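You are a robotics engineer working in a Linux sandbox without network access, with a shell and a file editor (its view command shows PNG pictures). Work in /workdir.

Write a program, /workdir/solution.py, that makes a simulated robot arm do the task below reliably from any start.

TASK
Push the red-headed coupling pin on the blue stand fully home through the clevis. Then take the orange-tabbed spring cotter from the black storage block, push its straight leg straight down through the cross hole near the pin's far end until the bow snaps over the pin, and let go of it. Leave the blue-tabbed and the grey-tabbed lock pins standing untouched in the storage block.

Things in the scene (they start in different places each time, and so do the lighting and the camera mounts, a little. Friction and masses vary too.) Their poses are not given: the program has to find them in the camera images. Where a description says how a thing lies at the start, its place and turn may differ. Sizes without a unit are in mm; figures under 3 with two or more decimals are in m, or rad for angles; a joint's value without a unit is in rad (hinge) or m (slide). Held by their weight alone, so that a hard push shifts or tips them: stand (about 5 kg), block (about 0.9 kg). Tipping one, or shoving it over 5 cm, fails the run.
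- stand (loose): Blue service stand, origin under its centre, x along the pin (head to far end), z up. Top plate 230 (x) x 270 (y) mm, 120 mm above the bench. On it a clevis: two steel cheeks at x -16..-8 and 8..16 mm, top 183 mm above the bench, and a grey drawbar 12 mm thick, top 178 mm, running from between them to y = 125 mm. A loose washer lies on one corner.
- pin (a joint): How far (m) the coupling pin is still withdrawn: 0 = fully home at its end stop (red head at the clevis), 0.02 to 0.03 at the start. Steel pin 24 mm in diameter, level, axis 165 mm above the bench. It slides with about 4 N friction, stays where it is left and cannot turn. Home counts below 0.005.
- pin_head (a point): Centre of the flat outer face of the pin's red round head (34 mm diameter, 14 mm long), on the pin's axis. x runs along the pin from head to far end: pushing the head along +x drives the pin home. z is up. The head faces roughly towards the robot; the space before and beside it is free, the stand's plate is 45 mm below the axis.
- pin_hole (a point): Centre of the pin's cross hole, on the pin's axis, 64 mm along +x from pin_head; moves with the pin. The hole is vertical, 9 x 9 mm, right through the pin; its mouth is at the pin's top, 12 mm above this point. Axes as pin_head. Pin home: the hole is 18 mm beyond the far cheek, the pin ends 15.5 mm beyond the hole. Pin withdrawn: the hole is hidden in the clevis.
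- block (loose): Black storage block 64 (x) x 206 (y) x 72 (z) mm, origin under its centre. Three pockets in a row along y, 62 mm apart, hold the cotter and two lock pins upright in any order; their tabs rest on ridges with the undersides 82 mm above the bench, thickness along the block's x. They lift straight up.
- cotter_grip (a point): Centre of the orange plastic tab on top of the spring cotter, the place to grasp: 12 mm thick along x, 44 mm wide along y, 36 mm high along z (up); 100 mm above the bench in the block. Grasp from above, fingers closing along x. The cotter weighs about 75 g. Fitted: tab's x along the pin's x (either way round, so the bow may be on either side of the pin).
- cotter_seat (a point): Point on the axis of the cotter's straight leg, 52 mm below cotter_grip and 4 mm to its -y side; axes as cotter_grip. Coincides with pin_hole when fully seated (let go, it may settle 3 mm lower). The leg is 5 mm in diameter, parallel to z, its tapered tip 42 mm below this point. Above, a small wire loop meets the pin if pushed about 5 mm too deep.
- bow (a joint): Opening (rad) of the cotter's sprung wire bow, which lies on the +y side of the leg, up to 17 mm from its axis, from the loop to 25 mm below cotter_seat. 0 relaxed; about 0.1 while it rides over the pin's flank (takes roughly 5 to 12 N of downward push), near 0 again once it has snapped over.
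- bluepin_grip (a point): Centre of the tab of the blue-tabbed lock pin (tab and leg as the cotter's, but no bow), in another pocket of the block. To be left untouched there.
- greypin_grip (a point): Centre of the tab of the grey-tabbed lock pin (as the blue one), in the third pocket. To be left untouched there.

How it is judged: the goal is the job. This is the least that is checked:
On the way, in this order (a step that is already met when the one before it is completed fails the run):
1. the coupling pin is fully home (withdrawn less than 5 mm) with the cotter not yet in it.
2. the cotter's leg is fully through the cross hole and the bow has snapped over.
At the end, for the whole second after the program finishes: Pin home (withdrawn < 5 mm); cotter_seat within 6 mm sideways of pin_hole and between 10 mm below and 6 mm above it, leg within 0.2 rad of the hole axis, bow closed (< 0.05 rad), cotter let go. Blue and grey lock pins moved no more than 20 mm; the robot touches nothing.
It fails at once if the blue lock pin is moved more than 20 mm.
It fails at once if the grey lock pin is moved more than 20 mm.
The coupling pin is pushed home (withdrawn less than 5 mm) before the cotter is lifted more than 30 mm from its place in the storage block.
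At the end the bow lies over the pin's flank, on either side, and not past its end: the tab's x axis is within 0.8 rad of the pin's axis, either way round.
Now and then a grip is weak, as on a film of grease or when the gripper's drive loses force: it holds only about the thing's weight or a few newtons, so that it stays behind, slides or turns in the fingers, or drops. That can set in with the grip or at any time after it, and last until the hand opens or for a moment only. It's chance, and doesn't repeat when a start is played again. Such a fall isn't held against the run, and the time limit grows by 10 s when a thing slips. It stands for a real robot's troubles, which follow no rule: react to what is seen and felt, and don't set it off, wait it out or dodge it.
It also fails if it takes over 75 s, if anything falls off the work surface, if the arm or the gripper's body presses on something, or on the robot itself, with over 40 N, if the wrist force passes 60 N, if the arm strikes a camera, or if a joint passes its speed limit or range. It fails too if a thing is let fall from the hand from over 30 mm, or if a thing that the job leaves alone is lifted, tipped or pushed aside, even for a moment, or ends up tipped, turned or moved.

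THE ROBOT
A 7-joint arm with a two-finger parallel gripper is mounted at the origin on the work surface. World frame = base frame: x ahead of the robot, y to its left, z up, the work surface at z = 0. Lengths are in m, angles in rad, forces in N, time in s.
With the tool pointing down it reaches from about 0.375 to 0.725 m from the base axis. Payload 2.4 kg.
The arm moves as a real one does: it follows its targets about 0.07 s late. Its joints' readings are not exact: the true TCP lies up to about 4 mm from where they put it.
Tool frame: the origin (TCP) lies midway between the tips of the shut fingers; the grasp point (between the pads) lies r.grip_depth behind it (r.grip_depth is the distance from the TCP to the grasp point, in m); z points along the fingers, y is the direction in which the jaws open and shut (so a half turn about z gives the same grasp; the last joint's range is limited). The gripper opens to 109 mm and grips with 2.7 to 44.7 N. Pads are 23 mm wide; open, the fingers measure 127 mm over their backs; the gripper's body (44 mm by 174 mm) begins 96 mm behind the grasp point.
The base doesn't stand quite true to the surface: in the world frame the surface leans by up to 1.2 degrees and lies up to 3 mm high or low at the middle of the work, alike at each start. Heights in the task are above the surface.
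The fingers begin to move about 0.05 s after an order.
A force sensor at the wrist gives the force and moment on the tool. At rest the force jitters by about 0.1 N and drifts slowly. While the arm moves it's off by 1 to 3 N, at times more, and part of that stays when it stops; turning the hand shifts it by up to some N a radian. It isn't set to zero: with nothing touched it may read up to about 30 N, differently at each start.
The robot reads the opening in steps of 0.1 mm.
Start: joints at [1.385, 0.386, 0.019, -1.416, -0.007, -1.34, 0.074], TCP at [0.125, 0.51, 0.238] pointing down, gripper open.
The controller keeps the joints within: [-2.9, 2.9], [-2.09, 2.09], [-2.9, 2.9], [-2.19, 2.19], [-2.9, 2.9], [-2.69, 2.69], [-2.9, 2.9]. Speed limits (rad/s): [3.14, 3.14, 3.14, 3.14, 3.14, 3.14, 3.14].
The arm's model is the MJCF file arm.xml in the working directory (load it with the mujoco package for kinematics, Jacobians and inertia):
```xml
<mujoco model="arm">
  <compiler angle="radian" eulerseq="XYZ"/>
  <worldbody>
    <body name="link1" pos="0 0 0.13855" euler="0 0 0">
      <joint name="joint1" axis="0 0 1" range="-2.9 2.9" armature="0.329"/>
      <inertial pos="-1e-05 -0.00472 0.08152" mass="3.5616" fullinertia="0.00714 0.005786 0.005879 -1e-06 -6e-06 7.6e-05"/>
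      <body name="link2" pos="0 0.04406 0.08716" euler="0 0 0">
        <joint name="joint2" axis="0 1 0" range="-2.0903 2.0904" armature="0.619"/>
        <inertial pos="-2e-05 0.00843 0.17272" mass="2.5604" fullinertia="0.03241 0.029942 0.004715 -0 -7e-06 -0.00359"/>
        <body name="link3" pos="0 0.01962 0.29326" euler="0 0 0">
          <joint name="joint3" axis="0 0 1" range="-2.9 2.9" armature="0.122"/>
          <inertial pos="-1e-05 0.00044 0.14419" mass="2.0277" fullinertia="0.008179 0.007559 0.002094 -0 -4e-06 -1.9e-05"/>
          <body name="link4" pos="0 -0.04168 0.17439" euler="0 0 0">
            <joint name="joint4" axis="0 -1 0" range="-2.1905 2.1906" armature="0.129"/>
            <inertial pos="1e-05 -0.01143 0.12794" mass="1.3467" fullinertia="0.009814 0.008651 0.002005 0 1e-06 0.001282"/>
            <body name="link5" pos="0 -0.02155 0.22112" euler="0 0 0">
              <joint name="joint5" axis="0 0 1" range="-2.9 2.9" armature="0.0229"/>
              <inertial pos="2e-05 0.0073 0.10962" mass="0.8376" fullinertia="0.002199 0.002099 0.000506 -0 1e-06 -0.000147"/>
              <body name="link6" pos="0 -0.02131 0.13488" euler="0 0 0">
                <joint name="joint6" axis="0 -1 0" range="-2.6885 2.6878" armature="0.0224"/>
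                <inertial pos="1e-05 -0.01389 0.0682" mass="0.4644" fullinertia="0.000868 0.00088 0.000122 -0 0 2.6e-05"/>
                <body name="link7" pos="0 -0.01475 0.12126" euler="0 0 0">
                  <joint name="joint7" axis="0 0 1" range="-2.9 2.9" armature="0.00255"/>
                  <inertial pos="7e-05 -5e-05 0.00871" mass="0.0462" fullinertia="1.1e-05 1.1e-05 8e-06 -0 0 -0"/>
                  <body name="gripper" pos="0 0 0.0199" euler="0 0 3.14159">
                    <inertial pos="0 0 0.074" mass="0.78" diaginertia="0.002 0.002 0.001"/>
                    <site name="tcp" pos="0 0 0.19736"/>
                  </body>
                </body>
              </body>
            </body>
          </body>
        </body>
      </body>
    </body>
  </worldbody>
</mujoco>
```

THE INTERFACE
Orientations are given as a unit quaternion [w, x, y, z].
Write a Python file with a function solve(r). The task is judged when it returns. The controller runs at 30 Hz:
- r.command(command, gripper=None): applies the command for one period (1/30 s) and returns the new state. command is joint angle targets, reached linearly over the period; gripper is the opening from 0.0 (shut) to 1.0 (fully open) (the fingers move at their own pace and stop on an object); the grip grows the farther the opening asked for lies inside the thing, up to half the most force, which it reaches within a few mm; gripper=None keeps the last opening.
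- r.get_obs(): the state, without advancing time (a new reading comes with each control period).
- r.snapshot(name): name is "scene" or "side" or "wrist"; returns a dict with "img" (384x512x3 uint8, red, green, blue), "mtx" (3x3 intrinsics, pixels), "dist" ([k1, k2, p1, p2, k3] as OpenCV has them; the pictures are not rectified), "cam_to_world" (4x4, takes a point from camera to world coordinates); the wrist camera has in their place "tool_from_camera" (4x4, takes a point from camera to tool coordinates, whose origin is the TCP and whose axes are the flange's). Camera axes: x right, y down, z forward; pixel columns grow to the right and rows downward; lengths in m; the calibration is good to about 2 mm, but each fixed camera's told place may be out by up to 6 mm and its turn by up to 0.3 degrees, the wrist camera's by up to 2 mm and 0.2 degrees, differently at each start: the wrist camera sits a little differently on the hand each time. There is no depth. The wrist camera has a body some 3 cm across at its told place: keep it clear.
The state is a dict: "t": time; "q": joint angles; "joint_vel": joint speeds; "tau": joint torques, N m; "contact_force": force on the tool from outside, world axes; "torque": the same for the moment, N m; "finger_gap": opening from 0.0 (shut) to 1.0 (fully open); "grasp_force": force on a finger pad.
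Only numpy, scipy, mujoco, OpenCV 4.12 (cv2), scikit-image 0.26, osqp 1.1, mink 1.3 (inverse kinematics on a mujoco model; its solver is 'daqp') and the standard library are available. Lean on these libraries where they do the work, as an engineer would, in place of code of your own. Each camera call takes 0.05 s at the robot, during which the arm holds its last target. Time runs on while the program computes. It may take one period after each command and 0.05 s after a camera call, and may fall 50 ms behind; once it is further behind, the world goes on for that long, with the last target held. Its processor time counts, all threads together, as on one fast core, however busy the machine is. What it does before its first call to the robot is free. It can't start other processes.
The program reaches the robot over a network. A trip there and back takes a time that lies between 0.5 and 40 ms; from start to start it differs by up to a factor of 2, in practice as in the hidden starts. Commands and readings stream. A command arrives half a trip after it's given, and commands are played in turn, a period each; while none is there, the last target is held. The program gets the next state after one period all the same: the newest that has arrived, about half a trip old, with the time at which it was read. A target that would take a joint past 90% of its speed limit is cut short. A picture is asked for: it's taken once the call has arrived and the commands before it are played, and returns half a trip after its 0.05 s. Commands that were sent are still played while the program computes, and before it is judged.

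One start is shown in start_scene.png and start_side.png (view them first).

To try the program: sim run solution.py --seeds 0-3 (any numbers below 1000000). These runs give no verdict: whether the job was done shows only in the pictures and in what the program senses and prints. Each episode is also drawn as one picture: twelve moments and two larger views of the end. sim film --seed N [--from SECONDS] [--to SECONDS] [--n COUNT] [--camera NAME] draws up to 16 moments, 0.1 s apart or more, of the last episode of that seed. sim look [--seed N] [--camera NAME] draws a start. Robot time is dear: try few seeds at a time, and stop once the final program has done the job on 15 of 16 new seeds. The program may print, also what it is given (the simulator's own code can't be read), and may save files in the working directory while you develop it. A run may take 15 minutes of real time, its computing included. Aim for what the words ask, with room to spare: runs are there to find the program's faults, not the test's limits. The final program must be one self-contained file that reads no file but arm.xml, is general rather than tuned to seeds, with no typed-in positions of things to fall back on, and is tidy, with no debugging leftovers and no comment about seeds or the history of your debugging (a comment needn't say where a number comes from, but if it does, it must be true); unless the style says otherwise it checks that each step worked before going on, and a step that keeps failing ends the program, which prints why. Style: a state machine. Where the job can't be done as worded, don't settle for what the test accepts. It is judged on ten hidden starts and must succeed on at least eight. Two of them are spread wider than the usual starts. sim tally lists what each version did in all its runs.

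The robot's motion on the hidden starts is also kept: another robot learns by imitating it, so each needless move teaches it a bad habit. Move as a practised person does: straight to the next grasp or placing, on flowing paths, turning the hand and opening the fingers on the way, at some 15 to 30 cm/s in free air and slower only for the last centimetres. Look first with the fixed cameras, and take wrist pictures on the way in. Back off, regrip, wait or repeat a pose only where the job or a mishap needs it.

View /workdir/start_scene.png

View /workdir/start_side.png

```bash
cd /workdir; ls -la; cat arm.xml | head -5; sim --help; sim run --help; sim look --help; sim film --help; nproc; python -V
```

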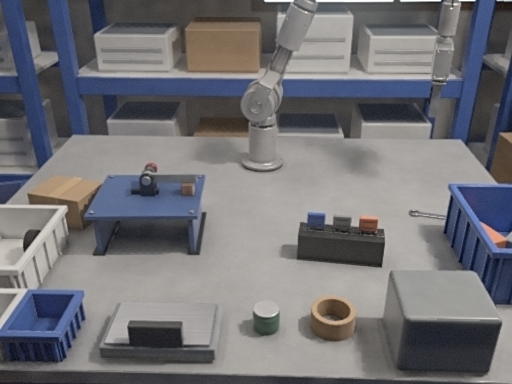

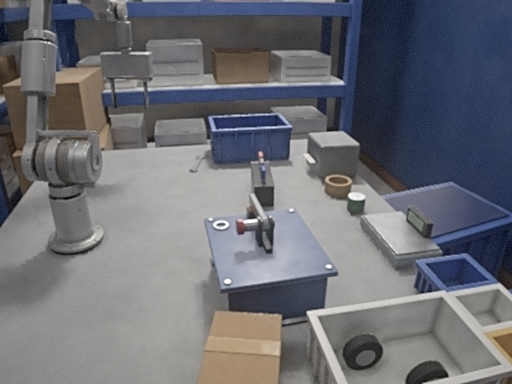

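```text
total 548
drwxr-xr-x  3 agent agent   4096 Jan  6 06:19 .
drwxr-xr-x 23 root  root    4096 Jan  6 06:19 ..
-rw-r--r--  1 agent agent   2414 Jan  1  1970 arm.xml
drwxr-xr-x  2 agent agent   4096 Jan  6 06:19 pics
-rw-r--r--  1 agent agent 257930 Jan  1  1970 start_scene.png
-rw-r--r--  1 agent agent 285044 Jan  1  1970 start_side.png
<mujoco model="arm">
  <compiler angle="radian" eulerseq="XYZ"/>
  <worldbody>
    <body name="link1" pos="0 0 0.13855" euler="0 0 0">
      <joint name="joint1" axis="0 0 1" range="-2.9 2.9" armature="0.329"/>
usage: sim [-h] {run,look,film,tally} ...

positional arguments:
  {run,look,film,tally}

options:
  -h, --help            show this help message and exit
usage: sim run [-h] [--seeds SEEDS] [--film] program

positional arguments:
  program

options:
  -h, --help     show this help message and exit
  --seeds SEEDS
  --film
usage: sim look [-h] [--seed SEED] [--camera CAMERA]

options:
  -h, --help       show this help message and exit
  --seed SEED
  --camera CAMERA
usage: sim film [-h] [--seed SEED] [--from START] [--to STOP] [--n N]
                [--camera CAMERA]

options:
  -h, --help       show this help message and exit
  --seed SEED
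  --from START
  --to STOP
  --n N
  --camera CAMERA
4
Python 3.13.15
```

```bash
cd /workdir; for s in 1 2 3; do sim look --seed $s; done; sim look --seed 1 --camera wrist; ls pics; sim tally
```

```text
picture: /workdir/pics/look_1.png
picture: /workdir/pics/look_2.png
picture: /workdir/pics/look_3.png
picture: /workdir/pics/look_4.png
look_1.png
look_2.png
look_3.png
look_4.png
no runs yet
```

View /workdir/pics/look_1.png

View /workdir/pics/look_2.png

View /workdir/pics/look_3.png

View /workdir/pics/look_4.png

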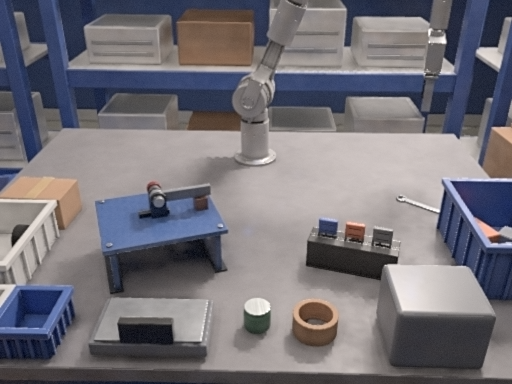

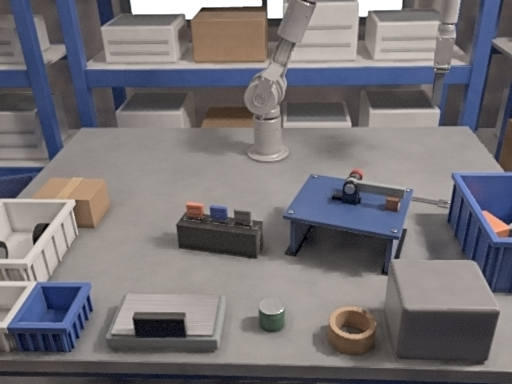

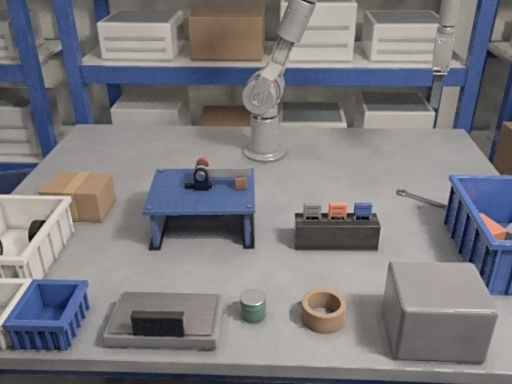

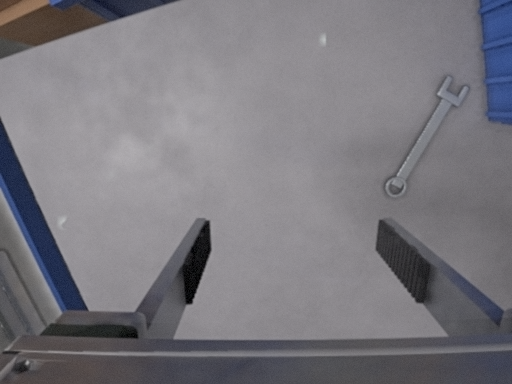

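```bash
cd /workdir; mkdir -p data; cat > probe0.py <<'E'
import pickle,os,numpy as np,glob
def solve(r):
    np.set_printoptions(precision=4,suppress=True,linewidth=150)
    o=r.get_obs()
    d={n:r.snapshot(n) for n in("scene","side","wrist")}
    d['obs']=o
    k=len(glob.glob('data/s*.pkl'))
    name='data/s%d_%d.pkl'%(k,os.getpid())
    pickle.dump(d,open(name,'wb'))
    print(name,r.grip_depth,[a for a in dir(r) if a[0]!='_'],o,r.get_obs()['t'])
    for n in("scene","side","wrist"):
        print(n,{k:v for k,v in d[n].items() if k!='img'})
E
sim run probe0.py --seeds 0-1; ls data pics
```

```text
seed 0: ran (1.5 s)
  peaks (forces smoothed over 0.04 s; joint_speed as a share of its limit): {'wrist_N': 0.04, 'joint_speed': 0.0}
  printed:
    data/s1_1126.pkl 0.0115 ['PlanningError', 'command', 'get_obs', 'grip_depth', 'snapshot'] {'t': 0.0, 'q': array([ 1.3827,  0.3883,  0.022 , -1.4164, -0.0047, -1.3397,  0.0755]), 'joint_vel': array([-0.0011, -0.0008, -0.0009,  0.0001,  0.0026,  0.0034,  0.0003]), 'tau': array([  0.1447, -19.2354,  -0.9394,  10.4096,  -0.3907,  -0.0321,   0.0466]), 'contact_force': array([  4.3284,   8.2833, -13.8722]), 'torque': array([ 0.2144, -0.267 , -0.0954]), 'grasp_force': 0.0, 'finger_gap': 0.9997245179063362} 0.1917
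    scene {'mtx': array([[520.2909,   0.    , 257.2253],
           [  0.    , 520.2909, 197.3096],
           [  0.    ,   0.    ,   1.    ]]), 'dist': array([0.0379, 0.    , 0.    , 0.    , 0.    ]), 'cam_to_world': array([[-0.0514,  0.5018, -0.8634,  1.6255],
           [ 0.9987,  0.0252, -0.0448,  0.0741],
           [-0.0007, -0.8646, -0.5025,  0.7786],
           [ 0.    ,  0.    ,  0.    ,  1.    ]])}
    side {'mtx': array([[402.958 ,   0.    , 260.7041],
           [  0.    , 402.958 , 187.2701],
           [  0.    ,   0.    ,   1.    ]]), 'dist': array([-0.0989,  0.    ,  0.    ,  0.    ,  0.    ]), 'cam_to_world': array([[ 0.981 , -0.0624,  0.1839,  0.2937],
           [-0.1933, -0.4052,  0.8936, -1.0204],
           [ 0.0187, -0.9121, -0.4095,  0.5886],
           [ 0.    ,  0.    ,  0.    ,  1.    ]])}
    wrist {'mtx': array([[292.6147,   0.    , 263.0343],
           [  0.    , 292.6147, 188.4762],
           [  0.    ,   0.    ,   1.    ]]), 'dist': array([-0.0462,  0.    ,  0.    ,  0.    ,  0.    ]), 'tool_from_camera': array([[ 0.0004, -0.9641, -0.2656,  0.0795],
           [ 1.    ,  0.0004,  0.0002, -0.0218],
           [-0.0001, -0.2656,  0.9641, -0.1782],
           [ 0.    ,  0.    ,  0.    ,  1.    ]])}
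seed 1: ran (1.5 s)
  peaks (forces smoothed over 0.04 s; joint_speed as a share of its limit): {'wrist_N': 0.04, 'joint_speed': 0.0}
  printed:
    data/s0_1127.pkl 0.0115 ['PlanningError', 'command', 'get_obs', 'grip_depth', 'snapshot'] {'t': 0.0, 'q': array([ 1.3827,  0.3883,  0.022 , -1.4164, -0.0047, -1.3397,  0.0754]), 'joint_vel': array([-0.0009, -0.0001,  0.0026,  0.0017,  0.0028,  0.002 ,  0.0008]), 'tau': array([  0.1502, -19.1939,  -0.9194,  10.459 ,  -0.3538,  -0.0162,   0.0459]), 'contact_force': array([ 1.2236, -7.9222, -3.5778]), 'torque': array([-0.0873,  0.0121, -0.0812]), 'grasp_force': 0.0, 'finger_gap': 0.9997245179063362} 0.1917
    scene {'mtx': array([[520.2909,   0.    , 257.2253],
           [  0.    , 520.2909, 197.3096],
           [  0.    ,   0.    ,   1.    ]]), 'dist': array([0.0379, 0.    , 0.    , 0.    , 0.    ]), 'cam_to_world': array([[-0.0269,  0.4854, -0.8739,  1.6286],
           [ 0.9996,  0.0141, -0.0229,  0.0524],
           [ 0.0012, -0.8742, -0.4856,  0.7404],
           [ 0.    ,  0.    ,  0.    ,  1.    ]])}
    side {'mtx': array([[402.958 ,   0.    , 260.7041],
           [  0.    , 402.958 , 187.2701],
           [  0.    ,   0.    ,   1.    ]]), 'dist': array([-0.0989,  0.    ,  0.    ,  0.    ,  0.    ]), 'cam_to_world': array([[ 0.9782, -0.101 ,  0.1816,  0.2931],
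           [-0.2072, -0.4108,  0.8879, -1.006 ],
           [-0.0151, -0.9061, -0.4228,  0.6029],
           [ 0.    ,  0.    ,  0.    ,  1.    ]])}
    wrist {'mtx': array([[292.6147,   0.    , 263.0343],
           [  0.    , 292.6147, 188.4762],
           [  0.    ,   0.    ,   1.    ]]), 'dist': array([-0.0462,  0.    ,  0.    ,  0.    ,  0.    ]), 'tool_from_camera': array([[ 0.0004, -0.9641, -0.2656,  0.0795],
           [ 1.    ,  0.0004,  0.0002, -0.0218],
           [-0.0001, -0.2656,  0.9641, -0.1782],
           [ 0.    ,  0.    ,  0.    ,  1.    ]])}
2 run
data:
s0_1127.pkl
s1_1126.pkl

pics:
look_1.png
look_2.png
look_3.png
look_4.png
```

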